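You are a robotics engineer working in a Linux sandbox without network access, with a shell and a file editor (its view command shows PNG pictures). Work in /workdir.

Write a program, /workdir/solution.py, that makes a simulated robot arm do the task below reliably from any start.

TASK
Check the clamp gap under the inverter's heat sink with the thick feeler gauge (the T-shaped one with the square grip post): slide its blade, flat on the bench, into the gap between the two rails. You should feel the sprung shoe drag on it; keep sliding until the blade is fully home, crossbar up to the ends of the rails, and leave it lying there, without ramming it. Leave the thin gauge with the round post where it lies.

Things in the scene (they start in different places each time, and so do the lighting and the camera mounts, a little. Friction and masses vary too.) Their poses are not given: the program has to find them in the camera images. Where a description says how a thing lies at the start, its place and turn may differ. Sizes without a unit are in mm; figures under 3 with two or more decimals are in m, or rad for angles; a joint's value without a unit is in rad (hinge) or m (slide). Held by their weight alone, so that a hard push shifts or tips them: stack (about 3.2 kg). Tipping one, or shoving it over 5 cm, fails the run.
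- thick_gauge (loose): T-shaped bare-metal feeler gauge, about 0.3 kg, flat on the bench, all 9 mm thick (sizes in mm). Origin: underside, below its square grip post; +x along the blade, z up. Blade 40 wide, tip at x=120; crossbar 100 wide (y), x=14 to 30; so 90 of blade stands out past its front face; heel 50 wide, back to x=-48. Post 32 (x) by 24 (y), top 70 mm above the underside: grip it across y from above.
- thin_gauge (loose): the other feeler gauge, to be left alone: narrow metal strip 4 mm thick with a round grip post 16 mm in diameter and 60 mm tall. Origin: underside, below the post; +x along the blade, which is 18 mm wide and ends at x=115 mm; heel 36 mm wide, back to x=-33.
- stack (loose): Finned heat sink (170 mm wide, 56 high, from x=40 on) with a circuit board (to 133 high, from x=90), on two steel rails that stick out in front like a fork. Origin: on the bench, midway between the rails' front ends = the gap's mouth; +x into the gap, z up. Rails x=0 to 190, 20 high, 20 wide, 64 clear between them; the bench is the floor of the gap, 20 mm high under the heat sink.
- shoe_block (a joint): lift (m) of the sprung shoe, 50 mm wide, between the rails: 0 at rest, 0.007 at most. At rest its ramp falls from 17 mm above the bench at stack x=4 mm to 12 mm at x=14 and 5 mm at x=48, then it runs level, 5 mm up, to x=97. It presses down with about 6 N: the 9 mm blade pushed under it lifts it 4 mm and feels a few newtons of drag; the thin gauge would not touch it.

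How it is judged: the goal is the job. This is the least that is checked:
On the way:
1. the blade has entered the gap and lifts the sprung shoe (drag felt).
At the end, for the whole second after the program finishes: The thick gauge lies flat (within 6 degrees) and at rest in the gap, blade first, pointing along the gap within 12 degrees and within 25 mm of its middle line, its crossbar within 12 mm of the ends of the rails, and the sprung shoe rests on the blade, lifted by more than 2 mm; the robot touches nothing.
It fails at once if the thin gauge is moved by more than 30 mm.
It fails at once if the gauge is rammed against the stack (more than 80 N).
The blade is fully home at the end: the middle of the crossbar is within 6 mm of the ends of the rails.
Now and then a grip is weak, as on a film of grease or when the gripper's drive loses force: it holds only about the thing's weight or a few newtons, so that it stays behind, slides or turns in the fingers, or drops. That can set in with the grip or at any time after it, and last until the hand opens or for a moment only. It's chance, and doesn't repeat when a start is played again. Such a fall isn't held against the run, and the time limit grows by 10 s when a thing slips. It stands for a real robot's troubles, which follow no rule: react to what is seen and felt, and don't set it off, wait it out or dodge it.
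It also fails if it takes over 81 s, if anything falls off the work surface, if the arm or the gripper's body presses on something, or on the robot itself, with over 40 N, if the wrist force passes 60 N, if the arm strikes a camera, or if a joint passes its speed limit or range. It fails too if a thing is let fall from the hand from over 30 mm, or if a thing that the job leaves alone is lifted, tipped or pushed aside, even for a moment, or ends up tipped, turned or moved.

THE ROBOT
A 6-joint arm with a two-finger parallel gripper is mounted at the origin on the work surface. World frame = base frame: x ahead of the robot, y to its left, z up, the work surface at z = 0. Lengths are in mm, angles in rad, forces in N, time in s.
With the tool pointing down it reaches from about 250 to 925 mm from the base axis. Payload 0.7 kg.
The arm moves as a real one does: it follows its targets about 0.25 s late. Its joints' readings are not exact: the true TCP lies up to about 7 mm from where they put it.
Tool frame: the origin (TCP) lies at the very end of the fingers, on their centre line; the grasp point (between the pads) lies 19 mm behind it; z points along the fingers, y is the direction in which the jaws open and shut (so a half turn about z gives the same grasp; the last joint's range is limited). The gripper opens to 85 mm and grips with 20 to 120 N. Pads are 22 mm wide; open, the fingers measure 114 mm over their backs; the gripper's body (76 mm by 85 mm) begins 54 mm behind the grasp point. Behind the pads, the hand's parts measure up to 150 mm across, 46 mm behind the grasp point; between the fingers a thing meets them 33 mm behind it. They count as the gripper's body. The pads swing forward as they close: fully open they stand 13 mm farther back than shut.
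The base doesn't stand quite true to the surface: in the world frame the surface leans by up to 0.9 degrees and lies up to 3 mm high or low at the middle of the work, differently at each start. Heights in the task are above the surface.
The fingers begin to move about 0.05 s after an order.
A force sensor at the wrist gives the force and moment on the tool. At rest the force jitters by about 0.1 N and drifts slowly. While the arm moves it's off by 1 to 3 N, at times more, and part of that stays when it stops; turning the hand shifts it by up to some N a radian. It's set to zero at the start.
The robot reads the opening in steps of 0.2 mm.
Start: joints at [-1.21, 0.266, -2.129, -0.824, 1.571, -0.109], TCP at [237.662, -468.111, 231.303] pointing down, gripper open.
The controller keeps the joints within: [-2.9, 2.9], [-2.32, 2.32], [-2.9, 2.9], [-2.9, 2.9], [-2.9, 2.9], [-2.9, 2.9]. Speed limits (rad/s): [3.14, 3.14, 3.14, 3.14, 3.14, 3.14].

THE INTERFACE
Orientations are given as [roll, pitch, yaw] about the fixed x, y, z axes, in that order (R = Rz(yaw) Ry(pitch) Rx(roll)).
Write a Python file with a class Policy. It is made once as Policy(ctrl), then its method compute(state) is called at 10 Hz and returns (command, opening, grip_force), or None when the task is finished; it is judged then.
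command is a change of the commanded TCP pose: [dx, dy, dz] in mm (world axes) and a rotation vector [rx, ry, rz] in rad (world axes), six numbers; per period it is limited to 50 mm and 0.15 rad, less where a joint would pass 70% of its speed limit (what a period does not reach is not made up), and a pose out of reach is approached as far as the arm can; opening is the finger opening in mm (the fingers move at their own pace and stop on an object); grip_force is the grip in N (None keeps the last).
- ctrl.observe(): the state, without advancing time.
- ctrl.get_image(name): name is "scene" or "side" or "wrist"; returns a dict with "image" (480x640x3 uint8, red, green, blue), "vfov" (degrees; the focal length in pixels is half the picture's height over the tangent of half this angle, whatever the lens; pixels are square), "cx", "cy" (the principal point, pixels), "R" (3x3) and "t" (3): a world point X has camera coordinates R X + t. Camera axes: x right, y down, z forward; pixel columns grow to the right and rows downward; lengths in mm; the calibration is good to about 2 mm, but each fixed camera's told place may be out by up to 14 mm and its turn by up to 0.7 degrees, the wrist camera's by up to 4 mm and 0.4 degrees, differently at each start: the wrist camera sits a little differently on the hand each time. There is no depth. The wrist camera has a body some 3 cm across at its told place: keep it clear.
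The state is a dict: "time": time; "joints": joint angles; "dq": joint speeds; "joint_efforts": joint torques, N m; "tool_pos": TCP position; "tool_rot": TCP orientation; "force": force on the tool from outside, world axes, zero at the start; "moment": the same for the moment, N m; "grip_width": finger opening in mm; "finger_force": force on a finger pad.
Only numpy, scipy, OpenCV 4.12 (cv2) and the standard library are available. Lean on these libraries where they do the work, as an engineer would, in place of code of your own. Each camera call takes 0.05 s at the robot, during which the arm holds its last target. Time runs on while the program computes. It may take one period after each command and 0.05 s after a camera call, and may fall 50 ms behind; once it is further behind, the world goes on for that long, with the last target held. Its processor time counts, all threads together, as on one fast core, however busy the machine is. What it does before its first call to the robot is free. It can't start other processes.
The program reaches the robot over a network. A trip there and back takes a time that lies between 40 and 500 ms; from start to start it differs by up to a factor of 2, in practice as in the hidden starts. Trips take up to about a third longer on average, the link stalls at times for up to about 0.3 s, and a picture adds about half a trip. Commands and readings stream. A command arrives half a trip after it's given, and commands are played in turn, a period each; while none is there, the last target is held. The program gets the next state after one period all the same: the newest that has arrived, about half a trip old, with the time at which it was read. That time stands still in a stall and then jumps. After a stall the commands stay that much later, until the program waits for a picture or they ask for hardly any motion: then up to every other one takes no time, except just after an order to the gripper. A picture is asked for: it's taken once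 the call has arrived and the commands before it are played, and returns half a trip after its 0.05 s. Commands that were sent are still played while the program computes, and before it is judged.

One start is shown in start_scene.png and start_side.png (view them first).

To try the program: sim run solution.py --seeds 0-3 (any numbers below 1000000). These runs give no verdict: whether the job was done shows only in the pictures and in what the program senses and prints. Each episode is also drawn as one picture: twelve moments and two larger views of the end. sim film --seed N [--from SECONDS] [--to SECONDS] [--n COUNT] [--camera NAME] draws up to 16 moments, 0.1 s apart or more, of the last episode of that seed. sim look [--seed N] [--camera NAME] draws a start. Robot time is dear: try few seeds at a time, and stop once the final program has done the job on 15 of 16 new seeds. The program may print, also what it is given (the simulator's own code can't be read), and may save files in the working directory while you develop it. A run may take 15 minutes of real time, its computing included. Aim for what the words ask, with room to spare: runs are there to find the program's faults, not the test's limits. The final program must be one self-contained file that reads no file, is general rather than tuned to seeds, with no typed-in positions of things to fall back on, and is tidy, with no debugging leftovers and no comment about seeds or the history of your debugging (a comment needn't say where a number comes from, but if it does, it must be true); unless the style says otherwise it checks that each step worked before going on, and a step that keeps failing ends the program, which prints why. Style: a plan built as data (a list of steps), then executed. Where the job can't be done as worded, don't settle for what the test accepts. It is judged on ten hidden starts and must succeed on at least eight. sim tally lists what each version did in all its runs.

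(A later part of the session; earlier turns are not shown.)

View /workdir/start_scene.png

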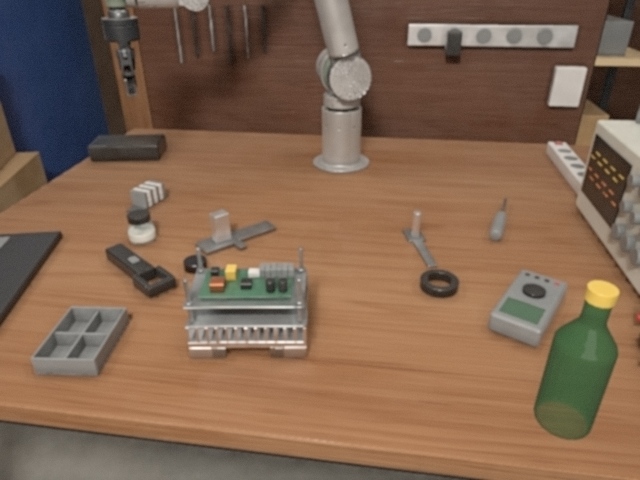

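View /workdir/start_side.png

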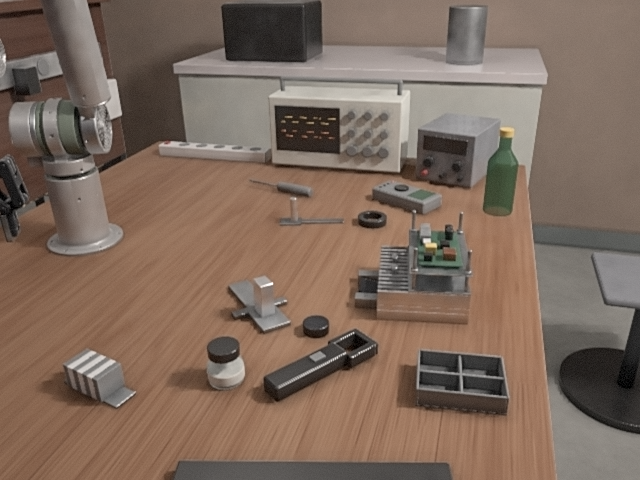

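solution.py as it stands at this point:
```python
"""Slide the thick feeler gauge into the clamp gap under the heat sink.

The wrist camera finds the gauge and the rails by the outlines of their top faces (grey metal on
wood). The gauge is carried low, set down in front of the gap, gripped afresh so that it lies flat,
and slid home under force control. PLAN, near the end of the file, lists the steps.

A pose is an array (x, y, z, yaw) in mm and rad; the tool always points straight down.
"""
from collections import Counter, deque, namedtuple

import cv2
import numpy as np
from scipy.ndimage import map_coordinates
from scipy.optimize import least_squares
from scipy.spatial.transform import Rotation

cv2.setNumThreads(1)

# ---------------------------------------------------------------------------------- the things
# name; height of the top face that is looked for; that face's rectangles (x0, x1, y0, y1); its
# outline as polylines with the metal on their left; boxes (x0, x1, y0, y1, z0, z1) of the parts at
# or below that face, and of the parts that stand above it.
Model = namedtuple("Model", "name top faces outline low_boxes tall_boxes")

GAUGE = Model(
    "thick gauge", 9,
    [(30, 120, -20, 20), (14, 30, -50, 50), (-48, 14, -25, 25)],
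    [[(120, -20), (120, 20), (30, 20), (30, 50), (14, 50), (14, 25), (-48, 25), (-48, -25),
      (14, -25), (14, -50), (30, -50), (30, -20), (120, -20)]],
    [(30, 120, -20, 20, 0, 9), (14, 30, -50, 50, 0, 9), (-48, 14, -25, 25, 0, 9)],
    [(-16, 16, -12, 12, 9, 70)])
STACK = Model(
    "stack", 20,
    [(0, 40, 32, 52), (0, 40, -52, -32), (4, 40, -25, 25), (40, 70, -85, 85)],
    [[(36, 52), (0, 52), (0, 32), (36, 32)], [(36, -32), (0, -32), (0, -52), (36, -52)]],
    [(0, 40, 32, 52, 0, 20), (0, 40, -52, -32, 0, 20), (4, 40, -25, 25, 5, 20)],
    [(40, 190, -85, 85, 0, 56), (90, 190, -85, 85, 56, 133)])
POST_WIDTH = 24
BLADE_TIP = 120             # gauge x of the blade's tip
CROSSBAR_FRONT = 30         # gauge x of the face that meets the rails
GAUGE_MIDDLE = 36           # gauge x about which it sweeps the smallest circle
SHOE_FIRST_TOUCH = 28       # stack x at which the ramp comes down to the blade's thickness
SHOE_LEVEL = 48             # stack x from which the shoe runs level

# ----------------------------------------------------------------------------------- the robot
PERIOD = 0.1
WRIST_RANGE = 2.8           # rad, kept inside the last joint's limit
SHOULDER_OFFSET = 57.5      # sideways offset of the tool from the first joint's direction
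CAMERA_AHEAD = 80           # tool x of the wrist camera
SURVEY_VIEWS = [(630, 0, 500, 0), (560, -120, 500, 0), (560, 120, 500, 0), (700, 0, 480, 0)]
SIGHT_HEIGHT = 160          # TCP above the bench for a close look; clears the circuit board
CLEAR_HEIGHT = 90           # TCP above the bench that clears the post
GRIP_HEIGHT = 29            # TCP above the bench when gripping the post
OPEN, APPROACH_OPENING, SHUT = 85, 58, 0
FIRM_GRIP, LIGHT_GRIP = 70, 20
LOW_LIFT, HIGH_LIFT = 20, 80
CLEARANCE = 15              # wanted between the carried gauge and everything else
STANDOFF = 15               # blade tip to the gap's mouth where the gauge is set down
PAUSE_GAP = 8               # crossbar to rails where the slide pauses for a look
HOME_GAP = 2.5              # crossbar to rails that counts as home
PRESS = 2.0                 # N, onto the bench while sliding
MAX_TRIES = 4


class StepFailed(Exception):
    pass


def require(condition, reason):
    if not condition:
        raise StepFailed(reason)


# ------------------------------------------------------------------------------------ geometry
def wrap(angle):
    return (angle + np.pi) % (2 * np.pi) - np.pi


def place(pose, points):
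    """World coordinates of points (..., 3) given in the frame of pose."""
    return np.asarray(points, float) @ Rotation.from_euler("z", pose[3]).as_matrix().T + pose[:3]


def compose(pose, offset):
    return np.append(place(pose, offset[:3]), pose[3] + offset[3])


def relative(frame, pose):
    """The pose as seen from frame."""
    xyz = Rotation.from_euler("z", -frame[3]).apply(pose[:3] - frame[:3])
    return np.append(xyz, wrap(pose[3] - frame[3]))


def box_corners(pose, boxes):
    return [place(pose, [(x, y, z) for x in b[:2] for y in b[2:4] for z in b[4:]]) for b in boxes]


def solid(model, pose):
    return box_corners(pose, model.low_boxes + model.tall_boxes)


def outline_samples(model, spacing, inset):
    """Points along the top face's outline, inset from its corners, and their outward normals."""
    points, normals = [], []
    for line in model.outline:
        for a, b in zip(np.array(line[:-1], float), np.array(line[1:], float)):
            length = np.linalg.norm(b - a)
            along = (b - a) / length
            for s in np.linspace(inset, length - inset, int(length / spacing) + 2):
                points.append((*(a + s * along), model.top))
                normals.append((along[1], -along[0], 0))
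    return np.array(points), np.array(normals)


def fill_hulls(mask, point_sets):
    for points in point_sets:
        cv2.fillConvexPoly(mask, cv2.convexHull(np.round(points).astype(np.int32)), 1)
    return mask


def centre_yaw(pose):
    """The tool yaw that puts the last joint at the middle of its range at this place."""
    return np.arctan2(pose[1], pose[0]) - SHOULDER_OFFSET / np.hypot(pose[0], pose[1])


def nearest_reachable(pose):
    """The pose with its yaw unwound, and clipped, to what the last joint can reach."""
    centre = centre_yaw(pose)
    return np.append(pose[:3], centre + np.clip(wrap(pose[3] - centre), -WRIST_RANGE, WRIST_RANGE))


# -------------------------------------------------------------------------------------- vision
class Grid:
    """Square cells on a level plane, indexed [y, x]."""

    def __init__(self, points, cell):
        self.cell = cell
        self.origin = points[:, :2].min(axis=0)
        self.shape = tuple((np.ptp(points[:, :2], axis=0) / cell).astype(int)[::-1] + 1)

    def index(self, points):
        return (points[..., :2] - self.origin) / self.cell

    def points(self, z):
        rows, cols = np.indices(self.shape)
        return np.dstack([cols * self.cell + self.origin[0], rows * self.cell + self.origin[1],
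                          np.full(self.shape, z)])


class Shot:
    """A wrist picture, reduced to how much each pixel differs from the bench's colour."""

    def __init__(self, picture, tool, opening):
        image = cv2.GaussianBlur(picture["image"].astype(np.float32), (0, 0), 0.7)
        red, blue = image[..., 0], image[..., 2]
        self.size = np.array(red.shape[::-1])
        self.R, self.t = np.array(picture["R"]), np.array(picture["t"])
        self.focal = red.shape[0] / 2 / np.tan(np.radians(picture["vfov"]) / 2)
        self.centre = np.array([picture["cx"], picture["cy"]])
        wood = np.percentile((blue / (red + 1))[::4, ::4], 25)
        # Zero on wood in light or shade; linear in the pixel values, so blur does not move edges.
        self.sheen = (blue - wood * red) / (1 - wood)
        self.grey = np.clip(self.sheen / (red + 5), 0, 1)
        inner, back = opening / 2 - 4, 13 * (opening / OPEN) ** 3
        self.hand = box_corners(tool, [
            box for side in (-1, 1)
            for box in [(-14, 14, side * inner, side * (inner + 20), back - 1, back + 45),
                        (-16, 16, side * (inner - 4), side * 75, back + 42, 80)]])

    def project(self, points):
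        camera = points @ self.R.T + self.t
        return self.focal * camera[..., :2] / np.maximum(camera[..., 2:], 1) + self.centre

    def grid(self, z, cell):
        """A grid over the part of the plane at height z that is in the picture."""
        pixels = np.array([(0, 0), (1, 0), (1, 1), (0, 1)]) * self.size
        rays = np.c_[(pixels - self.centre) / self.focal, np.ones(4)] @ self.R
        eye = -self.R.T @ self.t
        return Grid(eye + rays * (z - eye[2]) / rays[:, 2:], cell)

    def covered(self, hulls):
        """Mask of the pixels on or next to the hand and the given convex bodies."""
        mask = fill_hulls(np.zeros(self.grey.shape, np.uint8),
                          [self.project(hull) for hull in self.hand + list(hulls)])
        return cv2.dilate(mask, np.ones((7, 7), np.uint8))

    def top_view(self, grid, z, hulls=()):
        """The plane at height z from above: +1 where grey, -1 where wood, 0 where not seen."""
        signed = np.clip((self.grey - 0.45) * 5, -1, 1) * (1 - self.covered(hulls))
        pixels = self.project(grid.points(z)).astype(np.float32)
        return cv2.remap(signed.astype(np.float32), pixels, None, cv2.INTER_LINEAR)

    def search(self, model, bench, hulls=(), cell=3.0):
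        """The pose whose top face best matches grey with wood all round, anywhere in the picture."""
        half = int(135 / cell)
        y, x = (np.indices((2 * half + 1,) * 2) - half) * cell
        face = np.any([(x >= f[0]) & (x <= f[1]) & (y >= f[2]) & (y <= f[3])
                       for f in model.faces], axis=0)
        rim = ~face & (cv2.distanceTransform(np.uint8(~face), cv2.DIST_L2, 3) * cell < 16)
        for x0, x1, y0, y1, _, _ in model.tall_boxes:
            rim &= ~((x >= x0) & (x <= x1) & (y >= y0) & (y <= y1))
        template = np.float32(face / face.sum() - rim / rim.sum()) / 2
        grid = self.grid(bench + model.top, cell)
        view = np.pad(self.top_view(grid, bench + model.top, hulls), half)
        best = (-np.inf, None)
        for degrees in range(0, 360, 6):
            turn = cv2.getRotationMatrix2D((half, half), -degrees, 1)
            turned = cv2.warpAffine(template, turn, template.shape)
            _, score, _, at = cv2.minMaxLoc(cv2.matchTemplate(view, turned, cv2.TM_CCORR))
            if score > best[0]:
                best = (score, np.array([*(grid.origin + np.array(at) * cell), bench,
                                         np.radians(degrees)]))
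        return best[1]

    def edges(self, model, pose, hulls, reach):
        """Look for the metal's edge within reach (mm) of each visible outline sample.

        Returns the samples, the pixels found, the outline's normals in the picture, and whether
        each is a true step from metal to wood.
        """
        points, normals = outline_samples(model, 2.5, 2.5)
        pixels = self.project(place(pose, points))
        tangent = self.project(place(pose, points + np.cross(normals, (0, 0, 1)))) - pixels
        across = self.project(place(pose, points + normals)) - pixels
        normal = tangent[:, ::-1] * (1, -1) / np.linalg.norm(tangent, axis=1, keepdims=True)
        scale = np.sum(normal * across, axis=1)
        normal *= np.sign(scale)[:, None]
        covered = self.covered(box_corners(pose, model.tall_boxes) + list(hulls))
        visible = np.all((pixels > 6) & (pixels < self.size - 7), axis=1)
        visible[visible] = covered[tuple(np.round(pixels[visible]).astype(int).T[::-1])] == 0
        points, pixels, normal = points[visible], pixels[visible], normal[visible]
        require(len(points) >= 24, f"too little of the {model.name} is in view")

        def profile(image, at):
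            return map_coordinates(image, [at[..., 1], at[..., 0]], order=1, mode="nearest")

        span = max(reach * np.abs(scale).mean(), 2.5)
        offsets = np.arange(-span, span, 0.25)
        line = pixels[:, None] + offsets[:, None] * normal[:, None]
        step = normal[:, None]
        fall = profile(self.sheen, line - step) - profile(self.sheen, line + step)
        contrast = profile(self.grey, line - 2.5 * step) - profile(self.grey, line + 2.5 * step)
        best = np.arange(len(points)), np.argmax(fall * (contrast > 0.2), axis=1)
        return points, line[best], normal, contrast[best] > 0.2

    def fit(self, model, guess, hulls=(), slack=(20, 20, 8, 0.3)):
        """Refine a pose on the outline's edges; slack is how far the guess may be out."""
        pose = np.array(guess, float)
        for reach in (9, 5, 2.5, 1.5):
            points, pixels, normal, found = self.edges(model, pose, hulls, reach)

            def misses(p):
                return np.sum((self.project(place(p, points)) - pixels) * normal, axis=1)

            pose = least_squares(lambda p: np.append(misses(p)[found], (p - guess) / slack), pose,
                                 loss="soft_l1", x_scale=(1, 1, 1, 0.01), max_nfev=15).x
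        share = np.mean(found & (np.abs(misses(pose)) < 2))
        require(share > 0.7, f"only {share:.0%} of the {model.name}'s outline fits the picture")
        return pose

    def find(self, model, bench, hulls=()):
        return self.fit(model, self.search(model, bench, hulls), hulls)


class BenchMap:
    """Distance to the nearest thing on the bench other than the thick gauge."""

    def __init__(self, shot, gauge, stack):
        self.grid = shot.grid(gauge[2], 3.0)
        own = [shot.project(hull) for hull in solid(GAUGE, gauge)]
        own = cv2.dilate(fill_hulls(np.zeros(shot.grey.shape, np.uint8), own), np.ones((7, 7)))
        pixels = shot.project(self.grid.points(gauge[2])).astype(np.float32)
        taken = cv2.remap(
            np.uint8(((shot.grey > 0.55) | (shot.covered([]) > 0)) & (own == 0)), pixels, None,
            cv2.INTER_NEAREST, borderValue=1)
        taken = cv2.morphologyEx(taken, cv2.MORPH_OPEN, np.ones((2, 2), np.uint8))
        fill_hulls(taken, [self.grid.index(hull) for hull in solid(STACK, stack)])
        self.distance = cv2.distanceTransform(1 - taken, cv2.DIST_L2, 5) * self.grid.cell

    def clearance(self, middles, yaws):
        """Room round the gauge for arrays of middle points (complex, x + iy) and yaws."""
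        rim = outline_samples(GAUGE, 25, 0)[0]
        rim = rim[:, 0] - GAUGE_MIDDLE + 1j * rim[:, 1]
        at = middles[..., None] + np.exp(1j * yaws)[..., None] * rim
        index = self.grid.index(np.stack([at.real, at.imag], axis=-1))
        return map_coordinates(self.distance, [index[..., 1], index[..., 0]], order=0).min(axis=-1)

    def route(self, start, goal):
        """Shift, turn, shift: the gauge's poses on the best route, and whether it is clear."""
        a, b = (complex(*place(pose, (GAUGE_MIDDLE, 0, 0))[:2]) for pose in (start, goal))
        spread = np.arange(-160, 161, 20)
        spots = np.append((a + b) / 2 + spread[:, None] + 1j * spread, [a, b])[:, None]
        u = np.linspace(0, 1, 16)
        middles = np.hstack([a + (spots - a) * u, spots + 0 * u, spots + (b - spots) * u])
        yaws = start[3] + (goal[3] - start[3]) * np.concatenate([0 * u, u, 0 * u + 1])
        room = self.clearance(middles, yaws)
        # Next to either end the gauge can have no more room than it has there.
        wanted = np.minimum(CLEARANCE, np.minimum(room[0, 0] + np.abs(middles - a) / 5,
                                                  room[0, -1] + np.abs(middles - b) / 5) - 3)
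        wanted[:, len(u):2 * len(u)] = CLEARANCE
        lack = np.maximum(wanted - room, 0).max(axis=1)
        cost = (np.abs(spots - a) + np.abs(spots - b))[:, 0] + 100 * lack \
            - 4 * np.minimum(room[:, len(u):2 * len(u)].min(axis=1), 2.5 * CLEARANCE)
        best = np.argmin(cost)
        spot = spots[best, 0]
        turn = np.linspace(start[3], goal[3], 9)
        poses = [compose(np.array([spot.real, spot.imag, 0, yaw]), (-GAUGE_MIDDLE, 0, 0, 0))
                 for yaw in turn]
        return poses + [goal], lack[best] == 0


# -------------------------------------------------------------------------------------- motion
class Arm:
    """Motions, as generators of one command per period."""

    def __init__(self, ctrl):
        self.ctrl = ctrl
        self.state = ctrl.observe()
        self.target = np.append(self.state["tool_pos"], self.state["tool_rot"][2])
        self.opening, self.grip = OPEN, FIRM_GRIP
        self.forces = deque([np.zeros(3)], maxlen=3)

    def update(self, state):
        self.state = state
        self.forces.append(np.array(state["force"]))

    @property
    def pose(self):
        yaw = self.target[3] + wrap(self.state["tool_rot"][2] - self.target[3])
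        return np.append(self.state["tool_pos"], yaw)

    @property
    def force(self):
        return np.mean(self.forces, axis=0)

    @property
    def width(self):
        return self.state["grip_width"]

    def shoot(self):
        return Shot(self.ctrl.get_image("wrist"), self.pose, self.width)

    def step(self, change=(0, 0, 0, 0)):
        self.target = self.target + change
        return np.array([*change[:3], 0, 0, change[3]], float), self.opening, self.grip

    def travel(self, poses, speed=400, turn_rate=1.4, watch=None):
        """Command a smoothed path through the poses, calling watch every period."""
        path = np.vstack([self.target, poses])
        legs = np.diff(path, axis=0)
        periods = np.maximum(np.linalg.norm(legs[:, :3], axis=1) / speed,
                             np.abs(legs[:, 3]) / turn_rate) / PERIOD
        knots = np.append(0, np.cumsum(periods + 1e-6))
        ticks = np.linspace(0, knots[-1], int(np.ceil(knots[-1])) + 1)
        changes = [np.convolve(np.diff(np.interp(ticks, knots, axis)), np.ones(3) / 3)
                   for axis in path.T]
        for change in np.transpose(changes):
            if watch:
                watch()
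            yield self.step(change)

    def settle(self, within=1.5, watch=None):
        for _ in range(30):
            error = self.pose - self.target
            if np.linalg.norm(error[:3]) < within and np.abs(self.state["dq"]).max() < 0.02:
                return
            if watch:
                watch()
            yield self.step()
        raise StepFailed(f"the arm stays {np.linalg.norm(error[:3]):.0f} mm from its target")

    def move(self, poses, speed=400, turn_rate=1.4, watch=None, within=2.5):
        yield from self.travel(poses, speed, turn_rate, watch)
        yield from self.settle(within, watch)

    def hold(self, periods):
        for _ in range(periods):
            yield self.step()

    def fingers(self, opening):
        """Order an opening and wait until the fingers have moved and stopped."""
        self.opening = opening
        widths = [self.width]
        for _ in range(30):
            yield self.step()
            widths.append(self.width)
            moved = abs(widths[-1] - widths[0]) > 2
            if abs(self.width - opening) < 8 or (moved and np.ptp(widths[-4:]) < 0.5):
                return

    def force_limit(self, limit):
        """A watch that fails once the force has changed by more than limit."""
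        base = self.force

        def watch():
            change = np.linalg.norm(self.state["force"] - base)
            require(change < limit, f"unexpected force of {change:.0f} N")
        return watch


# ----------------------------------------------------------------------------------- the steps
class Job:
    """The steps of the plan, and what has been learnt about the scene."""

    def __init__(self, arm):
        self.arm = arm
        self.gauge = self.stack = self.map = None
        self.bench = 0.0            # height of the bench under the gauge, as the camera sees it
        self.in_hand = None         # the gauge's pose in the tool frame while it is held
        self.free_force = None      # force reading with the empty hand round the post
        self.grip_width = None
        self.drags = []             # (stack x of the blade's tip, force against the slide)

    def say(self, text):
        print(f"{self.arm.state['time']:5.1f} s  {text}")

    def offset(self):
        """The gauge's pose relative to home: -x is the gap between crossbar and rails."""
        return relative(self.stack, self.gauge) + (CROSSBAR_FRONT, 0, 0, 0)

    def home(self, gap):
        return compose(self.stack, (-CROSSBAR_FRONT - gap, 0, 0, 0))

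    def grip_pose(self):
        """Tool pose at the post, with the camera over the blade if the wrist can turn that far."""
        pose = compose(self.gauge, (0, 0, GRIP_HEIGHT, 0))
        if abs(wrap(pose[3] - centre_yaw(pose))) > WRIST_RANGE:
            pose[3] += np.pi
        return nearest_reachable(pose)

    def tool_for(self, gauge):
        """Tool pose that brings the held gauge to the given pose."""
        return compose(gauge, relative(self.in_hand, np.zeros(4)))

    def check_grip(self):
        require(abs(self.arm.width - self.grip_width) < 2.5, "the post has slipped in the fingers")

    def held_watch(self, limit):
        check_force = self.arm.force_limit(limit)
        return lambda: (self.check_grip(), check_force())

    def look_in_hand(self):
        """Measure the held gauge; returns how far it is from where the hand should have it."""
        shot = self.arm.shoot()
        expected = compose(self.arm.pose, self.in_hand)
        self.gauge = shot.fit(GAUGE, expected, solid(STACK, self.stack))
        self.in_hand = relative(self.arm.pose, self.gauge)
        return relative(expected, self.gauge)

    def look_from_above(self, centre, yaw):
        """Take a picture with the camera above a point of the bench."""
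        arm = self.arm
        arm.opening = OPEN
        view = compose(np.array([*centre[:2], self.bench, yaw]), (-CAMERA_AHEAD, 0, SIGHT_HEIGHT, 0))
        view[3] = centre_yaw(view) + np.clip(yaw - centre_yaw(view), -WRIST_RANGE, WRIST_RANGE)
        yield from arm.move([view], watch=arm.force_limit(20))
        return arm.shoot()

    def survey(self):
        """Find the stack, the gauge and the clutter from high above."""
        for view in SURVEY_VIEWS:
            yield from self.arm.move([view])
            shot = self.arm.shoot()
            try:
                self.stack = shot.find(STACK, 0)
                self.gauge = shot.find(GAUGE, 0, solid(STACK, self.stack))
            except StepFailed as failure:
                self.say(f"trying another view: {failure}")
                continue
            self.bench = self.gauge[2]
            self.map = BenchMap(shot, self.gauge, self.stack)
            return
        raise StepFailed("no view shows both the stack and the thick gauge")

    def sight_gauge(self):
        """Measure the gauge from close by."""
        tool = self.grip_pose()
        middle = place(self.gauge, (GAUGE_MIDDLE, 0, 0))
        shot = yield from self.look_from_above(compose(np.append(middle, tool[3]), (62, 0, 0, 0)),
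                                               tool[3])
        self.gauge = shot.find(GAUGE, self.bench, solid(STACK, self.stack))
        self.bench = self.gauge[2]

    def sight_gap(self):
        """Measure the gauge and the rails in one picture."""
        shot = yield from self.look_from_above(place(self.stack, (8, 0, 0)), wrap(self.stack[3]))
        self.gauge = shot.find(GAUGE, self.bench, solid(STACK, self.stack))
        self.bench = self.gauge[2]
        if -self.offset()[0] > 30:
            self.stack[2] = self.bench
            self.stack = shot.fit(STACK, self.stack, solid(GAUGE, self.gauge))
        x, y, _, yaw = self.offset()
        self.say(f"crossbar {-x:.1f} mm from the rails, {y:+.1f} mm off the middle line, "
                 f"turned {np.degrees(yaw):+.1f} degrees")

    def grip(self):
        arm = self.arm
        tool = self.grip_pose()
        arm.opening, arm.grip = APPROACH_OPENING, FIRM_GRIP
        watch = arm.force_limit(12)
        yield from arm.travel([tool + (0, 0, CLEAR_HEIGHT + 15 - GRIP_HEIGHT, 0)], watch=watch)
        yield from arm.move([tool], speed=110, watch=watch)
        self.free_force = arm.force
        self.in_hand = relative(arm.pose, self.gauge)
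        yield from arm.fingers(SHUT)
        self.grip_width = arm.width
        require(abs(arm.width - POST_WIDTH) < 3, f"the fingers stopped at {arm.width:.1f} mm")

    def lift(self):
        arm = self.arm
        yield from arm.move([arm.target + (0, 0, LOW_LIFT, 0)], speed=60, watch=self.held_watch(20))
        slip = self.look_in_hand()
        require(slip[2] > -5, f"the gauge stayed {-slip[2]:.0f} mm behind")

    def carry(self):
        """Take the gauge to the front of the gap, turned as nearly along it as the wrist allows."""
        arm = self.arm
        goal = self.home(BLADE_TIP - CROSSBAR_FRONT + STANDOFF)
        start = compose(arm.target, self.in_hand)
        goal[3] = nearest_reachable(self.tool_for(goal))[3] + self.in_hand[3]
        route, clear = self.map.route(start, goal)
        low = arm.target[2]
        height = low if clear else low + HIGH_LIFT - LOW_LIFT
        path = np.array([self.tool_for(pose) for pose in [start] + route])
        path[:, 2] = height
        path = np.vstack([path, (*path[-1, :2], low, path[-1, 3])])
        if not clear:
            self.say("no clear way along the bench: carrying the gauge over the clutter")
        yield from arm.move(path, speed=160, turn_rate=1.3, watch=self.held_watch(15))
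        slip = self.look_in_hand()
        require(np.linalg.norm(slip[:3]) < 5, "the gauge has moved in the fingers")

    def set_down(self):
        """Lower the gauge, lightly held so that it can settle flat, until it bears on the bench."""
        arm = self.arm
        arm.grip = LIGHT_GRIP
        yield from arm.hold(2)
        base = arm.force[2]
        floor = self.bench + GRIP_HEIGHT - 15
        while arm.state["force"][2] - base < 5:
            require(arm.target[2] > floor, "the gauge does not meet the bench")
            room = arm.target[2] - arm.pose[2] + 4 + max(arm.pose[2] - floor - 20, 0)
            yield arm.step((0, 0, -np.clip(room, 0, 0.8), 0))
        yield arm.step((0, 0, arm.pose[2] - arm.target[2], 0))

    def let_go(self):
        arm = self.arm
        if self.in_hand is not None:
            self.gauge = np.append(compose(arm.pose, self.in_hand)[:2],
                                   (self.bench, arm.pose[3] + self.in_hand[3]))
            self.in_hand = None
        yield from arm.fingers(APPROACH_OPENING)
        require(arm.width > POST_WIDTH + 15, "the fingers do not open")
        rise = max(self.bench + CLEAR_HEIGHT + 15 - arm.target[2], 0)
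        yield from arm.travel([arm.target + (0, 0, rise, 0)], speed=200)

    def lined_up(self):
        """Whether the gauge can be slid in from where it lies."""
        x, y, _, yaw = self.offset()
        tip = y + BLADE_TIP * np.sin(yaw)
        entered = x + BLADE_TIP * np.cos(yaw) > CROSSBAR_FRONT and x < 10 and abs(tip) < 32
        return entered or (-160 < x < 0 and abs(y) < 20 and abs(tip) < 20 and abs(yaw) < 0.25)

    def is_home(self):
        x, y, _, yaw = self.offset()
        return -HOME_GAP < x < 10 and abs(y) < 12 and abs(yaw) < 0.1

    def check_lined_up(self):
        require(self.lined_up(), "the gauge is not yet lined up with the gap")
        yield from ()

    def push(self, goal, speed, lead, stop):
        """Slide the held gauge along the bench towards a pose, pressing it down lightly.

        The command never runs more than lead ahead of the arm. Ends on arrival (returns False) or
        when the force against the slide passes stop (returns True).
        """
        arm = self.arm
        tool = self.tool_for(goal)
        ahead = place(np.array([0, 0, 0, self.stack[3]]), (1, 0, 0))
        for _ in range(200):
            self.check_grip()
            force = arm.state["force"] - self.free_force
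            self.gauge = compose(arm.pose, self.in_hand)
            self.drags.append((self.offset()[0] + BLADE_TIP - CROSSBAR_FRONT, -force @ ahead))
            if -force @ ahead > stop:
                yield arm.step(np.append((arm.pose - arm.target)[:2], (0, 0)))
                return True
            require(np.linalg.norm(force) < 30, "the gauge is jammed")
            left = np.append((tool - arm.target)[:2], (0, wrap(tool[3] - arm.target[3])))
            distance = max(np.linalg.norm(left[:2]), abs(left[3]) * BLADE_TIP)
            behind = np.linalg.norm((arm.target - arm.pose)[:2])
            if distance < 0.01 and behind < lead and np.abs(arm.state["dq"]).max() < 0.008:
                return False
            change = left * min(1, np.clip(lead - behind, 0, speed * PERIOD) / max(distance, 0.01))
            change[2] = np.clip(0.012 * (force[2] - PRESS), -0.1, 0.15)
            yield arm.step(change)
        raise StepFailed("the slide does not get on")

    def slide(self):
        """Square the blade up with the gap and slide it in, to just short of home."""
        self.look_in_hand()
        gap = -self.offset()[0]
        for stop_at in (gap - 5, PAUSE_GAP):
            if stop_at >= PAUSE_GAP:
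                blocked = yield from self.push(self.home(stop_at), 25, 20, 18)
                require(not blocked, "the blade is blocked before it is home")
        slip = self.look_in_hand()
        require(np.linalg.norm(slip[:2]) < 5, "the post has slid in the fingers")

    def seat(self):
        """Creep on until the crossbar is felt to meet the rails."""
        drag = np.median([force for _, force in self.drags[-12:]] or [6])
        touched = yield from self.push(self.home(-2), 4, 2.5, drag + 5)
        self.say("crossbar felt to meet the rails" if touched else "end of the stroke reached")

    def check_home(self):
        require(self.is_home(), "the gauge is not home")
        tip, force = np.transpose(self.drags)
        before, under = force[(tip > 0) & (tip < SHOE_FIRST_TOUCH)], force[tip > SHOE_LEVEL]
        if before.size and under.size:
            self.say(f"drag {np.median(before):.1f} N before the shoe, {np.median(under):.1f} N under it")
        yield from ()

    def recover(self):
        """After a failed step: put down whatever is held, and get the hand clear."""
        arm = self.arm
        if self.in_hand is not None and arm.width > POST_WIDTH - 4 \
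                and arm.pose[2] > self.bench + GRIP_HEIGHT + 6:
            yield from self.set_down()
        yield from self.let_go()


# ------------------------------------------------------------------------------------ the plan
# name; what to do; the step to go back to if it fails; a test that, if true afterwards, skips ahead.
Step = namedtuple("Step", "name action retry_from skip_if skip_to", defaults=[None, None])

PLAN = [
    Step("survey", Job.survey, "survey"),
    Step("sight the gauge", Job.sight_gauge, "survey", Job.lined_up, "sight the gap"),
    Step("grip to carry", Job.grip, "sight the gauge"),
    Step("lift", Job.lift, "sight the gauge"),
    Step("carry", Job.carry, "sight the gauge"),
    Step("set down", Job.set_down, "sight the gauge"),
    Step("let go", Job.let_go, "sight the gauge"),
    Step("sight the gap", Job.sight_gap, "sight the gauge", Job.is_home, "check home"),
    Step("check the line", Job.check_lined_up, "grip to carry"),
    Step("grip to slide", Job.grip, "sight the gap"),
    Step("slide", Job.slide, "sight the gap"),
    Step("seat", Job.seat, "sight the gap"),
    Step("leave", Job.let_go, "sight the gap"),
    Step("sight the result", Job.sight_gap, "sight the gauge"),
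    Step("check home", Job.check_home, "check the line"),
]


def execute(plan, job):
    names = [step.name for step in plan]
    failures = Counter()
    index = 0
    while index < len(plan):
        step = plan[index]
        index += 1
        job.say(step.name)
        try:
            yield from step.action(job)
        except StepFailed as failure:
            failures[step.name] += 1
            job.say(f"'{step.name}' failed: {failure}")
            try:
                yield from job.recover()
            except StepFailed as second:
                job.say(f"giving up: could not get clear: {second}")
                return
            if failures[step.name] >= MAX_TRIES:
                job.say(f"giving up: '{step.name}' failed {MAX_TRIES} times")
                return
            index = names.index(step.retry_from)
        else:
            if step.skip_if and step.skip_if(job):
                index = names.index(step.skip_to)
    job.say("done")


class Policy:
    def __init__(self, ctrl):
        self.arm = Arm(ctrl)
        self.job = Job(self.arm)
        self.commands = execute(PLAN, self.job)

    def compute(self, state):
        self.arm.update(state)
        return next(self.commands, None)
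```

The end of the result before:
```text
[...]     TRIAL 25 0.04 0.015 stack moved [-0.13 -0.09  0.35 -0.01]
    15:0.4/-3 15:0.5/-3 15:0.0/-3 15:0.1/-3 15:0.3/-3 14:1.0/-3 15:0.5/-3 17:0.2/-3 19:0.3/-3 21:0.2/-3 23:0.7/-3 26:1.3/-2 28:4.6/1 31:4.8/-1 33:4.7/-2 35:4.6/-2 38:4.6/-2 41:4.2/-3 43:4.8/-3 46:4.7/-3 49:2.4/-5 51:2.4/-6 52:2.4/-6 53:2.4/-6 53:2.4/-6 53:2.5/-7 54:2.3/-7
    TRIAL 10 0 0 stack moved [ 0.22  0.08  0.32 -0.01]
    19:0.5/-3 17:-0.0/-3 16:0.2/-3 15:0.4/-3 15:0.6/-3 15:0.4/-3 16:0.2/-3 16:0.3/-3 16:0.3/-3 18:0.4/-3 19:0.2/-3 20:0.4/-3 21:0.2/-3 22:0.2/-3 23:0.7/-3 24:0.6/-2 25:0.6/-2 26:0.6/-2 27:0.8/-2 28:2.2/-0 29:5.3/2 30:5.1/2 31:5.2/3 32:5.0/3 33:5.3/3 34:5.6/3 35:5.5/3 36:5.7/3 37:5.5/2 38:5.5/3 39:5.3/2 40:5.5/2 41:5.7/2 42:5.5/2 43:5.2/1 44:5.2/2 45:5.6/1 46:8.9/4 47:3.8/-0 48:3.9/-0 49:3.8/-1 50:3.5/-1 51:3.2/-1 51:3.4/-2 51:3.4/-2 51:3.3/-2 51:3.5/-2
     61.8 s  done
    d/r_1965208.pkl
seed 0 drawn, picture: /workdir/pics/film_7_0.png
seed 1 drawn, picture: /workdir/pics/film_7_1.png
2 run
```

```bash
cd /workdir; python3 - <<'E'
s=open('solution.py').read()
def rep(a,b):
    global s
    assert s.count(a)==1,a
    s=s.replace(a,b)
def between(a,b,new):
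    global s
    i=s.index(a); j=s.index(b,i); s=s[:i]+new+s[j:]
rep('''SHOE_FIRST_TOUCH = 28       # stack x at which the ramp comes down to the blade's thickness
SHOE_LEVEL = 48             # stack x from which the shoe runs level
''','''FULL_DEPTH = BLADE_TIP - CROSSBAR_FRONT
RAMP_START, RAMP_END = 28, 48   # stack x between which the blade's tip lifts the shoe
''')
rep("SURVEY_VIEWS = [(630, 0, 500, 0), (560, -120, 500, 0), (560, 120, 500, 0), (700, 0, 480, 0)]",
    "SURVEY_VIEWS = [(610, 0, 570, 0), (680, 0, 500, 0), (540, -100, 570, 0), (540, 100, 570, 0)]")
rep("CLEAR_HEIGHT = 90 ","CLEAR_HEIGHT = 105")
s=s.replace("CLEAR_HEIGHT + 15","CLEAR_HEIGHT")
rep("FIRM_GRIP, LIGHT_GRIP = 70, 20\n","GRIP_FORCE = 60\n")
between("PAUSE_GAP = 8","MAX_TRIES",'''LEAD_ANGLE = 0.07           # the blade's turn on the ramp, so that one corner of its tip leads
PAUSE_GAP = 7               # crossbar to rails where the slide pauses for a look
HOME_GAP = 2.5              # crossbar to rails that counts as home
MAX_SHOVE = 30              # the job is given up once the stack has been moved this far
''')
rep("self.opening, self.grip = OPEN, FIRM_GRIP","self.opening = OPEN")
rep("self.opening, self.grip\n","self.opening, GRIP_FORCE\n")
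rep("arm.opening, arm.grip = APPROACH_OPENING, FIRM_GRIP","arm.opening = APPROACH_OPENING")
rep('''        return Shot(self.ctrl.get_image("wrist"), self.pose, self.width)''','''        picture = self.ctrl.get_image("wrist")
        self.update(self.ctrl.observe())
        return Shot(picture, self.pose, self.width)''')
between("    def hold(self","    def fingers","")
between("class Job:","# ------------------------------------------------------------------------------------ the plan",'''class Job:
    """The steps of the plan, and what has been learnt about the scene."""

    def __init__(self, arm):
        self.arm = arm
        self.gauge = self.stack = self.map = None
        self.stack_start = None
        self.bench = 0.0            # height of the bench under the gauge, as the camera sees it
        self.in_hand = None         # the gauge's pose in the tool frame while it is held
        self.free_force = None      # force reading with the empty hand round the post
        self.grip_width = None
        self.lead_angle = None
        self.drags = []             # (depth of the blade's tip, force against the slide)

    def say(self, text):
        print(f"{self.arm.state['time']:5.1f} s  {text}")

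    # Where the gauge is, and where it has to go.

    def tip(self):
        """Pose of the blade's tip in the gap: depth, offset from the middle line, height, turn."""
        return relative(self.stack, compose(self.gauge, (BLADE_TIP, 0, 0, 0)))

    def gap(self):
        """Distance from the middle of the crossbar to the ends of the rails."""
        return -relative(self.stack, compose(self.gauge, (CROSSBAR_FRONT, 0, 0, 0)))[0]

    def at_depth(self, depth, turn=0.0):
        """The gauge's pose with its tip on the gap's middle line."""
        return compose(compose(self.stack, (depth, 0, 0, turn)), (-BLADE_TIP, 0, 0, 0))

    def lined_up(self):
        """Whether the gauge can be slid in from where it lies."""
        depth, side, _, turn = self.tip()
        if depth > -3:
            return depth < FULL_DEPTH + 10 and abs(side) < 25 and abs(turn) < 0.5
        return depth > -60 and abs(relative(self.stack, self.gauge)[1]) < 25 and abs(turn) < 0.45

    def is_home(self):
        return self.lined_up() and self.gap() < HOME_GAP and abs(self.tip()[3]) < 0.08

    def grip_pose(self):
        """Tool pose at the post, with the camera over the blade if the wrist can turn that far."""
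        pose = compose(self.gauge, (0, 0, GRIP_HEIGHT, 0))
        if abs(wrap(pose[3] - centre_yaw(pose))) > WRIST_RANGE:
            pose[3] += np.pi
        return nearest_reachable(pose)

    def tool_for(self, gauge):
        """Tool pose that brings the held gauge to the given pose."""
        return compose(gauge, relative(self.in_hand, np.zeros(4)))

    # Looking and feeling.

    def check_grip(self):
        require(abs(self.arm.width - self.grip_width) < 2.5, "the post has slipped from the fingers")

    def held_watch(self, limit):
        check_force = self.arm.force_limit(limit)
        return lambda: (self.check_grip(), check_force())

    def look_in_hand(self, tolerance):
        """Measure the held gauge; fails if it has moved in the fingers. Returns the picture."""
        shot = self.arm.shoot()
        expected = compose(self.arm.pose, self.in_hand)
        self.gauge = shot.fit(GAUGE, expected, solid(STACK, self.stack))
        self.in_hand = relative(self.arm.pose, self.gauge)
        slip = np.linalg.norm((self.gauge - expected)[:3])
        require(slip < tolerance, f"the gauge has moved {slip:.0f} mm in the fingers")
        return shot

    def look_from_above(self, point, yaw):
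        """Take a picture with the camera above a point of the bench."""
        arm = self.arm
        arm.opening = OPEN
        view = compose(np.array([*point[:2], self.bench, yaw]), (-CAMERA_AHEAD, 0, SIGHT_HEIGHT, 0))
        view[3] = centre_yaw(view) + np.clip(yaw - centre_yaw(view), -WRIST_RANGE, WRIST_RANGE)
        yield from arm.move([view], watch=arm.force_limit(20))
        return arm.shoot()

    def measure_rails(self, shot):
        guess = np.append(self.stack[:2], (self.gauge[2], self.stack[3]))
        hulls = solid(GAUGE, self.gauge)
        try:
            self.stack = shot.fit(STACK, guess, hulls, slack=(20, 20, 1, 0.3))
        except StepFailed:
            self.stack = shot.find(STACK, guess[2], hulls)
        _, side, _, turn = self.tip()
        self.say(f"crossbar {self.gap():.1f} mm from the rails, tip {side:+.1f} mm off the middle, "
                 f"turned {np.degrees(turn):+.1f} degrees; stack moved {self.shove():.0f} mm")

    def shove(self):
        return np.linalg.norm((self.stack - self.stack_start)[:2])

    # The steps.

    def survey(self):
        """Find the stack, the gauge and the clutter from high above."""
        for view in SURVEY_VIEWS:
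            yield from self.arm.move([view])
            shot = self.arm.shoot()
            try:
                stack = shot.find(STACK, 0)
                gauge = shot.find(GAUGE, 0, solid(STACK, stack))
            except StepFailed as failure:
                self.say(f"trying another view: {failure}")
                continue
            self.stack, self.gauge, self.bench = stack, gauge, gauge[2]
            self.map = BenchMap(shot, gauge, stack)
            if self.stack_start is None:
                self.stack_start = stack
            return
        raise StepFailed("no view shows both the stack and the thick gauge")

    def sight_gauge(self):
        """Measure the gauge from close by."""
        yaw = self.grip_pose()[3]
        middle = np.append(place(self.gauge, (GAUGE_MIDDLE, 0, 0)), yaw)
        shot = yield from self.look_from_above(place(middle, (62, 0, 0)), yaw)
        self.gauge = shot.find(GAUGE, self.bench, solid(STACK, self.stack))
        self.bench = self.gauge[2]

    def sight_gap(self):
        """Measure the gauge and the rails in one picture."""
        shot = yield from self.look_from_above(place(self.stack, (12, 0, 0)), wrap(self.stack[3]))
        self.gauge = shot.find(GAUGE, self.bench, solid(STACK, self.stack))
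        self.bench = self.gauge[2]
        self.measure_rails(shot)

    def grip(self):
        arm = self.arm
        tool = self.grip_pose()
        arm.opening = APPROACH_OPENING
        watch = arm.force_limit(12)
        yield from arm.travel([tool + (0, 0, CLEAR_HEIGHT - GRIP_HEIGHT, 0)], watch=watch)
        yield from arm.move([tool], speed=110, watch=watch)
        self.free_force = arm.force
        yield from arm.fingers(SHUT)
        require(abs(arm.width - POST_WIDTH) < 3, f"the fingers stopped at {arm.width:.1f} mm")
        self.grip_width = arm.width
        self.in_hand = relative(arm.pose, self.gauge)

    def lift(self):
        arm = self.arm
        yield from arm.move([arm.target + (0, 0, LOW_LIFT, 0)], speed=60, watch=self.held_watch(30))
        self.look_in_hand(8)

    def carry(self):
        """Take the gauge to the front of the gap, turned as nearly along it as the wrist allows."""
        arm = self.arm
        start, goal = compose(arm.target, self.in_hand), self.at_depth(-STANDOFF)
        goal[3] = nearest_reachable(self.tool_for(goal))[3] + self.in_hand[3]
        route, clear = self.map.route(start, goal)
        path = np.array([self.tool_for(pose) for pose in [start] + route + [goal]])
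        path[:, 2] = arm.target[2]
        if not clear:
            self.say("no clear way along the bench: carrying the gauge over the clutter")
            path[:-1, 2] += HIGH_LIFT - LOW_LIFT
            path = path[:-1]
        yield from arm.move(path, speed=160, turn_rate=1.3, watch=self.held_watch(15))
        self.look_in_hand(3)
        self.bench = (self.bench + self.stack[2]) / 2
        height = self.gauge[2] - self.bench
        yield from arm.move([arm.target - (0, 0, height - 8, 0)], speed=60, within=5,
                            watch=self.held_watch(8))

    def set_down(self):
        """Lower the gauge until it is felt to bear on the bench."""
        arm = self.arm
        base = arm.force[2]
        landing = self.bench - self.in_hand[2]
        while arm.target[2] > max(landing - 10, self.bench + GRIP_HEIGHT - 9):
            # A touch well above the bench is a gauge hanging askew: press on, to turn it level.
            high = arm.pose[2] > landing + LOW_LIFT + 5
            if arm.state["force"][2] - base > (15 if high else 5):
                yield arm.step((0, 0, arm.pose[2] - arm.target[2], 0))
                return
            room = arm.target[2] - arm.pose[2] + (7 if high else 4)
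            yield arm.step((0, 0, -np.clip(room, 0, 0.8), 0))
        yield from arm.settle(3)

    def let_go(self):
        arm = self.arm
        if self.in_hand is not None:
            self.gauge = compose(arm.pose, self.in_hand)
            self.gauge[2] = self.bench
            self.in_hand = None
        yield from arm.fingers(APPROACH_OPENING)
        require(arm.width > POST_WIDTH + 15, "the fingers do not open")
        rise = max(self.bench + CLEAR_HEIGHT - arm.target[2], 0)
        yield from arm.travel([arm.target + (0, 0, rise, 0)], speed=200)

    def check_lined_up(self):
        require(self.lined_up(), "the gauge is not lined up with the gap")

    def push(self, goals, speed, stop):
        """Slide the held gauge through the poses, letting the bench bear its weight.

        Returns whether the force against the slide passed stop and ended it early.
        """
        arm = self.arm
        tools = [self.tool_for(goal) for goal in goals]
        ahead = np.array([np.cos(self.stack[3]), np.sin(self.stack[3]), 0])
        for _ in range(150):
            self.check_grip()
            force = arm.state["force"] - self.free_force
            self.gauge = compose(arm.pose, self.in_hand)
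            self.drags.append((self.tip()[0], -force @ ahead))
            if -force @ ahead > stop:
                yield arm.step(np.append((arm.pose - arm.target)[:2], (0, 0)))
                return True
            require(np.linalg.norm(force) < 35, "the gauge is jammed")
            change = np.zeros(4)
            behind = np.linalg.norm((arm.target - arm.pose)[:2])
            if not tools and behind < 1.5 and np.abs(arm.state["dq"]).max() < 0.012:
                return False
            if tools and behind < speed:
                change = np.append((tools[0] - arm.target)[:2], (0, wrap(tools[0][3] - arm.target[3])))
                periods = max(np.linalg.norm(change[:2]), abs(change[3]) * BLADE_TIP) / speed / PERIOD
                change /= max(periods, 1)
                if periods <= 1:
                    tools.pop(0)
            change[2] = np.clip(0.008 * force[2], -0.04, 0.12)
            yield arm.step(change)
        raise StepFailed("the slide does not get on")

    def enter(self):
        """Slide the tip up the shoe's ramp, one corner first: square on, it catches at the top."""
        self.look_in_hand(8)
        depth = self.tip()[0]
        if depth > RAMP_END + 2:
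            return
        if self.lead_angle is None:
            self.lead_angle = max((LEAD_ANGLE, -LEAD_ANGLE), key=lambda turn: self.map.room(
                [self.at_depth(d, turn) for d in (-STANDOFF, 0, RAMP_START)] , slide=RAMP_END))
        for _ in range(MAX_TRIES):
            require(self.shove() < MAX_SHOVE, "the stack has been pushed too far")
            goals = [self.at_depth(d, self.lead_angle)
                     for d in (min(depth + 3, RAMP_END - 12), RAMP_END + 6)]
            blocked = yield from self.push(goals, 28, 15)
            self.measure_rails(self.look_in_hand(4))
            depth = self.tip()[0]
            if depth > RAMP_END + 2 and not blocked:
                return
            self.say("the tip has caught: backing off to lead with its other corner")
            self.lead_angle *= -1
        raise StepFailed("the blade does not pass under the shoe")

    def slide(self):
        """Straighten the blade and slide it on to just short of home."""
        if self.gap() > PAUSE_GAP + 1:
            blocked = yield from self.push([self.at_depth(FULL_DEPTH - PAUSE_GAP)], 28, 15)
            require(not blocked, "the blade is blocked before it is home")
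            self.measure_rails(self.look_in_hand(4))
            require(self.gap() < PAUSE_GAP + 4, "the stack has moved with the blade")

    def seat(self):
        """Creep on until the crossbar is felt to meet the rails."""
        drag = max((force for _, force in self.drags[-10:]), default=5)
        touched = yield from self.push([self.at_depth(FULL_DEPTH + 1)], 4, max(drag, 2) + 2.5)
        self.say("the crossbar is felt to meet the rails" if touched else "end of the stroke")

    def check_home(self):
        require(self.is_home(), "the gauge is not home")
        drag = max((force for depth, force in self.drags if RAMP_START < depth < RAMP_END), default=0)
        self.say(f"the shoe dragged with {drag:.1f} N" if drag > 1.5 else "NO drag felt from the shoe")

    def recover(self):
        """After a failed step: put down whatever is held, and get the hand clear."""
        arm = self.arm
        if self.in_hand is not None and arm.width > POST_WIDTH - 4 \\
                and compose(arm.target, self.in_hand)[2] > self.bench + 5:
            yield from self.set_down()
        yield from self.let_go()


''')
rep('''    Step("slide", Job.slide''','''    Step("enter", Job.enter, "sight the gap"),
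    Step("slide", Job.slide''')
rep("yield from step.action(job)","yield from step.action(job) or ()")
rep('''    def route(self''','''    def room(self, poses):
        """The least room beside the crossbar's ends and the heel at these poses of the gauge."""
        corners = [(x, y * side, 0) for x, y in ((22, 50), (-48, 25)) for side in (-1, 1)]
        index = self.grid.index(np.vstack([place(pose, corners) for pose in poses]))
        return map_coordinates(self.distance, index.T[::-1], order=1).min()

    def route(self''')
rep('''[self.at_depth(d, turn) for d in (-STANDOFF, 0, RAMP_START)] , slide=RAMP_END))''','''[self.at_depth(d, turn) for d in range(-STANDOFF, RAMP_END + 12, 6)]))''')
open('solution.py','w').write(s)
E
cat solution.py tail.py > dev.py; sim run dev.py --seeds 0-3
```

```text
seed 0: ran (42.86 s, 0.54 s of it while the program computed)
  peaks (forces smoothed over 0.04 s; joint_speed as a share of its limit): {'wrist_N': 20.79, 'joint_speed': 0.4}
  printed:
      0.0 s  survey
            fit 0 stack [630.85 -51.98  -2.55] -12.91 d [ 0.91 -0.31 -2.55 -0.91]
            fit 0 thick gauge [ 463.84 -230.89   -3.26] 41.68 d [-2.8   0.14 -3.26 -0.32]
      3.6 s  sight the gauge
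            fit 1 thick gauge [ 464.41 -231.97   -3.59] 41.75 d [-1.92  0.15 -0.33 -0.25]
      7.2 s  grip to carry
     10.5 s  lift
            fit 2 thick gauge [ 464.54 -231.95   15.45] 41.73 d [ 0.3  -0.62 -0.52 -0.02]
     12.7 s  carry
            fit 3 thick gauge [499.43 -22.39  15.57] -12.89 d [ 0.13 -0.27  0.02  0.02]
     17.8 s  set down
     20.2 s  let go
     21.5 s  sight the gap
            fit 4 thick gauge [501.01 -22.44  -1.04] -12.93 d [ 2.23  0.36  2.03 -0.93]
            fit 4 stack [632.48 -52.14  -1.71] -12.73 d [ 1.63  0.2  -0.66  0.18]
     23.8 s  crossbar 104.8 mm from the rails, tip -0.4 mm off the middle, turned -0.2 degrees; stack moved 2 mm
     23.8 s  check the line
     23.8 s  grip to slide
     27.5 s  enter
            fit 5 thick gauge [501.21 -22.95  -2.57] -12.73 d [ 0.31 -0.46 -1.53  0.19]
            fit 6 thick gauge [569.73 -29.68  -2.28] -16.62 d [-0.35 -0.1  -0.11  0.12]
            fit 6 stack [632.89 -52.33  -1.63] -12.88 d [ 0.44 -0.09  0.66 -0.15]
     32.7 s  crossbar 36.7 mm from the rails, tip +0.2 mm off the middle, turned -3.7 degrees; stack moved 2 mm
     32.7 s  slide
            fit 7 thick gauge [597.18 -44.15  -2.06] -12.79 d [0.15 0.23 0.78 0.09]
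            fit 7 stack [632.56 -52.59  -1.31] -12.83 d [-0.27 -0.32  0.75  0.05]
     35.5 s  crossbar 6.4 mm from the rails, tip +0.4 mm off the middle, turned +0.0 degrees; stack moved 2 mm
     35.5 s  seat
     37.6 s  the crossbar is felt to meet the rails
     37.6 s  leave
     39.0 s  sight the result
            fit 8 thick gauge [604.48 -45.67  -1.69] -12.98 d [ 2.03 -1.21 -0.65 -0.98]
            fit 8 stack [633.55 -52.01  -1.82] -13.38 d [ 0.84  0.78 -0.13 -0.55]
     41.2 s  crossbar -0.2 mm from the rails, tip +0.3 mm off the middle, turned +0.4 degrees; stack moved 3 mm
     41.2 s  check home
     41.2 s  the shoe dragged with 4.5 N
     41.2 s  done
    d/r_1982796.pkl
seed 1: ran (43.1 s, 0.28 s of it while the program computed)
  peaks (forces smoothed over 0.04 s; joint_speed as a share of its limit): {'wrist_N': 18.11, 'joint_speed': 0.43}
  printed:
      0.0 s  survey
            fit 0 stack [653.74  17.61  -5.87] 13.86 d [-0.13  0.16 -5.87  1.86]
            fit 0 thick gauge [ 556.17 -175.     -4.7 ] -84.19 d [ 2.87 -0.01 -4.7  -0.19]
      3.4 s  sight the gauge
            fit 1 thick gauge [ 562.19 -173.97   -5.63] -84.15 d [-0.28 -0.52 -0.93 -0.15]
      6.6 s  grip to carry
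      9.7 s  lift
            fit 2 thick gauge [ 565.05 -173.45   13.18] -84.77 d [ 0.17  3.54 -0.53 -0.62]
     11.6 s  carry
            fit 3 thick gauge [522.55 -15.09  13.21] 13.86 d [-0.26  0.01 -0.11  0.  ]
     17.0 s  set down
     19.2 s  let go
     20.6 s  sight the gap
            fit 4 thick gauge [523.35 -15.1   -4.43] 14.51 d [ 2.11 -1.04  1.32  2.51]
            fit 4 stack [654.77  17.62  -6.23] 13.84 d [ 1.   -0.24 -1.8  -0.02]
     22.7 s  crossbar 105.4 mm from the rails, tip +1.1 mm off the middle, turned +0.7 degrees; stack moved 1 mm
     22.7 s  check the line
     22.7 s  grip to slide
     26.2 s  enter
            fit 5 thick gauge [522.94 -11.95  -6.62] 14.71 d [ 0.59  3.08 -2.03  0.2 ]
            fit 6 thick gauge [584.99   8.92  -7.15] 9.94 d [-3.95 -0.09 -0.37  0.11]
            fit 6 stack [655.59  18.05  -6.08] 13.74 d [ 0.9   0.22  1.07 -0.11]
     31.0 s  crossbar 40.8 mm from the rails, tip -0.0 mm off the middle, turned -3.8 degrees; stack moved 2 mm
     31.0 s  the tip has caught: backing off to lead with its other corner
            fit 7 thick gauge [593.7   -6.12  -6.7 ] 17.64 d [-0.11 -0.01  0.08 -0.1 ]
            fit 7 stack [655.13  17.7   -6.15] 13.75 d [-0.53 -0.23  0.55  0.01]
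     33.9 s  crossbar 35.4 mm from the rails, tip -0.4 mm off the middle, turned +3.9 degrees; stack moved 1 mm
     33.9 s  slide
            fit 8 thick gauge [619.47   8.78  -6.55] 13.88 d [0.21 0.11 0.8  0.13]
            fit 8 stack [655.31  17.58  -5.81] 13.92 d [ 0.14 -0.15  0.73  0.17]
     36.2 s  crossbar 6.9 mm from the rails, tip -0.0 mm off the middle, turned -0.0 degrees; stack moved 2 mm
     36.2 s  seat
     38.4 s  the crossbar is felt to meet the rails
     38.4 s  leave
     39.6 s  sight the result
            fit 9 thick gauge [626.48  10.23  -7.59] 13.82 d [-0.95  1.04 -3.16  1.82]
            fit 9 stack [656.14  17.89  -6.52] 13.62 d [ 0.88  0.1   1.08 -0.29]
     41.5 s  crossbar 0.6 mm from the rails, tip -0.0 mm off the middle, turned +0.2 degrees; stack moved 2 mm
     41.5 s  check home
     41.5 s  the shoe dragged with 7.0 N
     41.5 s  done
    d/r_1982646.pkl
seed 2: ran (45.82 s, 0.64 s of it while the program computed)
  peaks (forces smoothed over 0.04 s; joint_speed as a share of its limit): {'wrist_N': 19.0, 'joint_speed': 0.43}
  printed:
      0.0 s  survey
            fit 0 stack [ 637.8  -101.77   -3.33] -11.04 d [ 1.74  1.12 -3.33  0.96]
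            fit 0 thick gauge [ 469.74 -212.73   -8.  ] -135.16 d [ 4.87 -2.23 -8.    2.84]
      3.4 s  sight the gauge
            fit 1 thick gauge [ 476.35 -205.16   -9.01] -135.18 d [-1.52 -1.95 -1.02  2.82]
      7.0 s  grip to carry
     10.0 s  lift
            fit 2 thick gauge [ 477.07 -204.87    9.9 ] -135.07 d [-0.78  0.56 -0.68  0.12]
     11.9 s  carry
            fit 3 thick gauge [505.4  -76.7   10.57] -10.93 d [ 0.1  -0.43  0.61  0.12]
     17.2 s  set down
     19.5 s  let go
     20.8 s  sight the gap
            fit 4 thick gauge [506.77 -77.51  -7.28] -11.06 d [ 0.39  0.85 -1.11  0.94]
            fit 4 stack [638.36 -98.95  -6.47] -11.09 d [ 0.01  2.88  0.81 -0.05]
     22.9 s  crossbar 103.3 mm from the rails, tip -4.2 mm off the middle, turned +0.0 degrees; stack moved 3 mm
     22.9 s  check the line
     22.9 s  grip to slide
     26.2 s  enter
            fit 5 thick gauge [507.54 -77.67  -7.53] -10.98 d [ 0.83  0.   -0.21  0.08]
            fit 6 thick gauge [571.67 -94.7   -7.44] -7.19 d [-0.47  0.06 -0.53 -0.11]
            fit 6 stack [638.93 -98.43  -6.31] -11.1 d [ 0.45  0.62  1.13 -0.01]
     30.5 s  crossbar 36.8 mm from the rails, tip -1.1 mm off the middle, turned +3.9 degrees; stack moved 4 mm
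     30.5 s  slide
            fit 7 thick gauge [599.9  -91.04  -6.63] -11.12 d [-2.3  -0.01 -2.09 -0.01]
            fit 7 stack [638.9  -98.25  -6.23] -11.08 d [-0.06  0.17  0.4   0.02]
     38.6 s  crossbar 9.7 mm from the rails, tip -0.5 mm off the middle, turned -0.0 degrees; stack moved 4 mm
     38.6 s  seat
     41.3 s  the crossbar is felt to meet the rails
     41.3 s  leave
     42.5 s  sight the result
            fit 8 thick gauge [609.86 -93.43  -7.78] -11.22 d [ 0.55 -0.99 -0.5   0.78]
            fit 8 stack [638.79 -98.85  -6.36] -11.33 d [ 0.01 -0.61  1.41 -0.25]
     44.3 s  crossbar -0.6 mm from the rails, tip -0.1 mm off the middle, turned +0.1 degrees; stack moved 3 mm
     44.3 s  check home
     44.3 s  the shoe dragged with 4.7 N
     44.3 s  done
    d/r_1982895.pkl
seed 3: ran (46.87 s, 0.59 s of it while the program computed)
  peaks (forces smoothed over 0.04 s; joint_speed as a share of its limit): {'wrist_N': 16.55, 'joint_speed': 0.39}
  printed:
      0.0 s  survey
            fit 0 stack [709.4  -46.46  -2.87] 3.14 d [ 1.43 -0.93 -2.87  3.15]
            fit 0 thick gauge [ 550.42 -225.68   -6.98] 57.53 d [-0.86  2.42 -6.98 -2.47]
      3.5 s  sight the gauge
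            fit 1 thick gauge [ 550.29 -225.78   -7.32] 57.55 d [-0.54  2.21 -0.34 -2.45]
      6.8 s  grip to carry
     10.0 s  lift
            fit 2 thick gauge [ 550.22 -225.71   11.04] 57.37 d [ 0.03  0.02 -1.43 -0.18]
     12.0 s  carry
            fit 3 thick gauge [574.71 -54.28  11.9 ] 3.13 d [ 0.   -0.08  0.88 -0.01]
     16.5 s  set down
     19.2 s  let go
     20.4 s  sight the gap
            fit 4 thick gauge [576.35 -54.87  -6.4 ] 3.19 d [ 1.2  -2.81 -1.3   3.19]
            fit 4 stack [711.29 -46.78  -3.09] 3.06 d [ 1.87 -0.42  3.3  -0.09]
     22.6 s  crossbar 105.2 mm from the rails, tip -0.6 mm off the middle, turned +0.1 degrees; stack moved 2 mm
     22.6 s  check the line
     22.6 s  grip to slide
     25.9 s  enter
            fit 5 thick gauge [577.1  -54.43  -6.37] 3.17 d [ 0.77  0.4   0.03 -0.02]
            fit 6 thick gauge [644.35 -41.81  -1.66] -0.87 d [-0.86 -0.04 -0.76  0.04]
            fit 6 stack [712.21 -46.82  -2.89] 3.06 d [ 0.92 -0.09 -1.23  0.01]
     37.0 s  crossbar 37.6 mm from the rails, tip +0.4 mm off the middle, turned -3.9 degrees; stack moved 3 mm
     37.0 s  slide
            fit 7 thick gauge [675.37 -49.32  -1.33] 3.15 d [-0.59 -0.02  0.32  0.09]
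            fit 7 stack [712.09 -47.04  -2.75] 3.15 d [-0.13 -0.22 -1.42  0.09]
     39.7 s  crossbar 6.8 mm from the rails, tip -0.3 mm off the middle, turned -0.0 degrees; stack moved 3 mm
     39.7 s  seat
     42.1 s  the crossbar is felt to meet the rails
     42.1 s  leave
     43.4 s  sight the result
            fit 8 thick gauge [682.45 -50.17  -4.96] 3.28 d [ 2.27 -0.99  1.44 -2.72]
            fit 8 stack [712.87 -46.88  -2.88] 3.07 d [ 0.78  0.11  2.07 -0.09]
     45.3 s  crossbar 0.5 mm from the rails, tip -1.2 mm off the middle, turned +0.2 degrees; stack moved 3 mm
     45.3 s  check home
     45.3 s  the shoe dragged with 6.3 N
     45.3 s  done
    d/r_1982504.pkl
seed 0 drawn, picture: /workdir/pics/film_11_0.png
seed 1 drawn, picture: /workdir/pics/film_11_1.png
seed 2 drawn, picture: /workdir/pics/film_11_2.png
seed 3 drawn, picture: /workdir/pics/film_11_3.png
4 run
```

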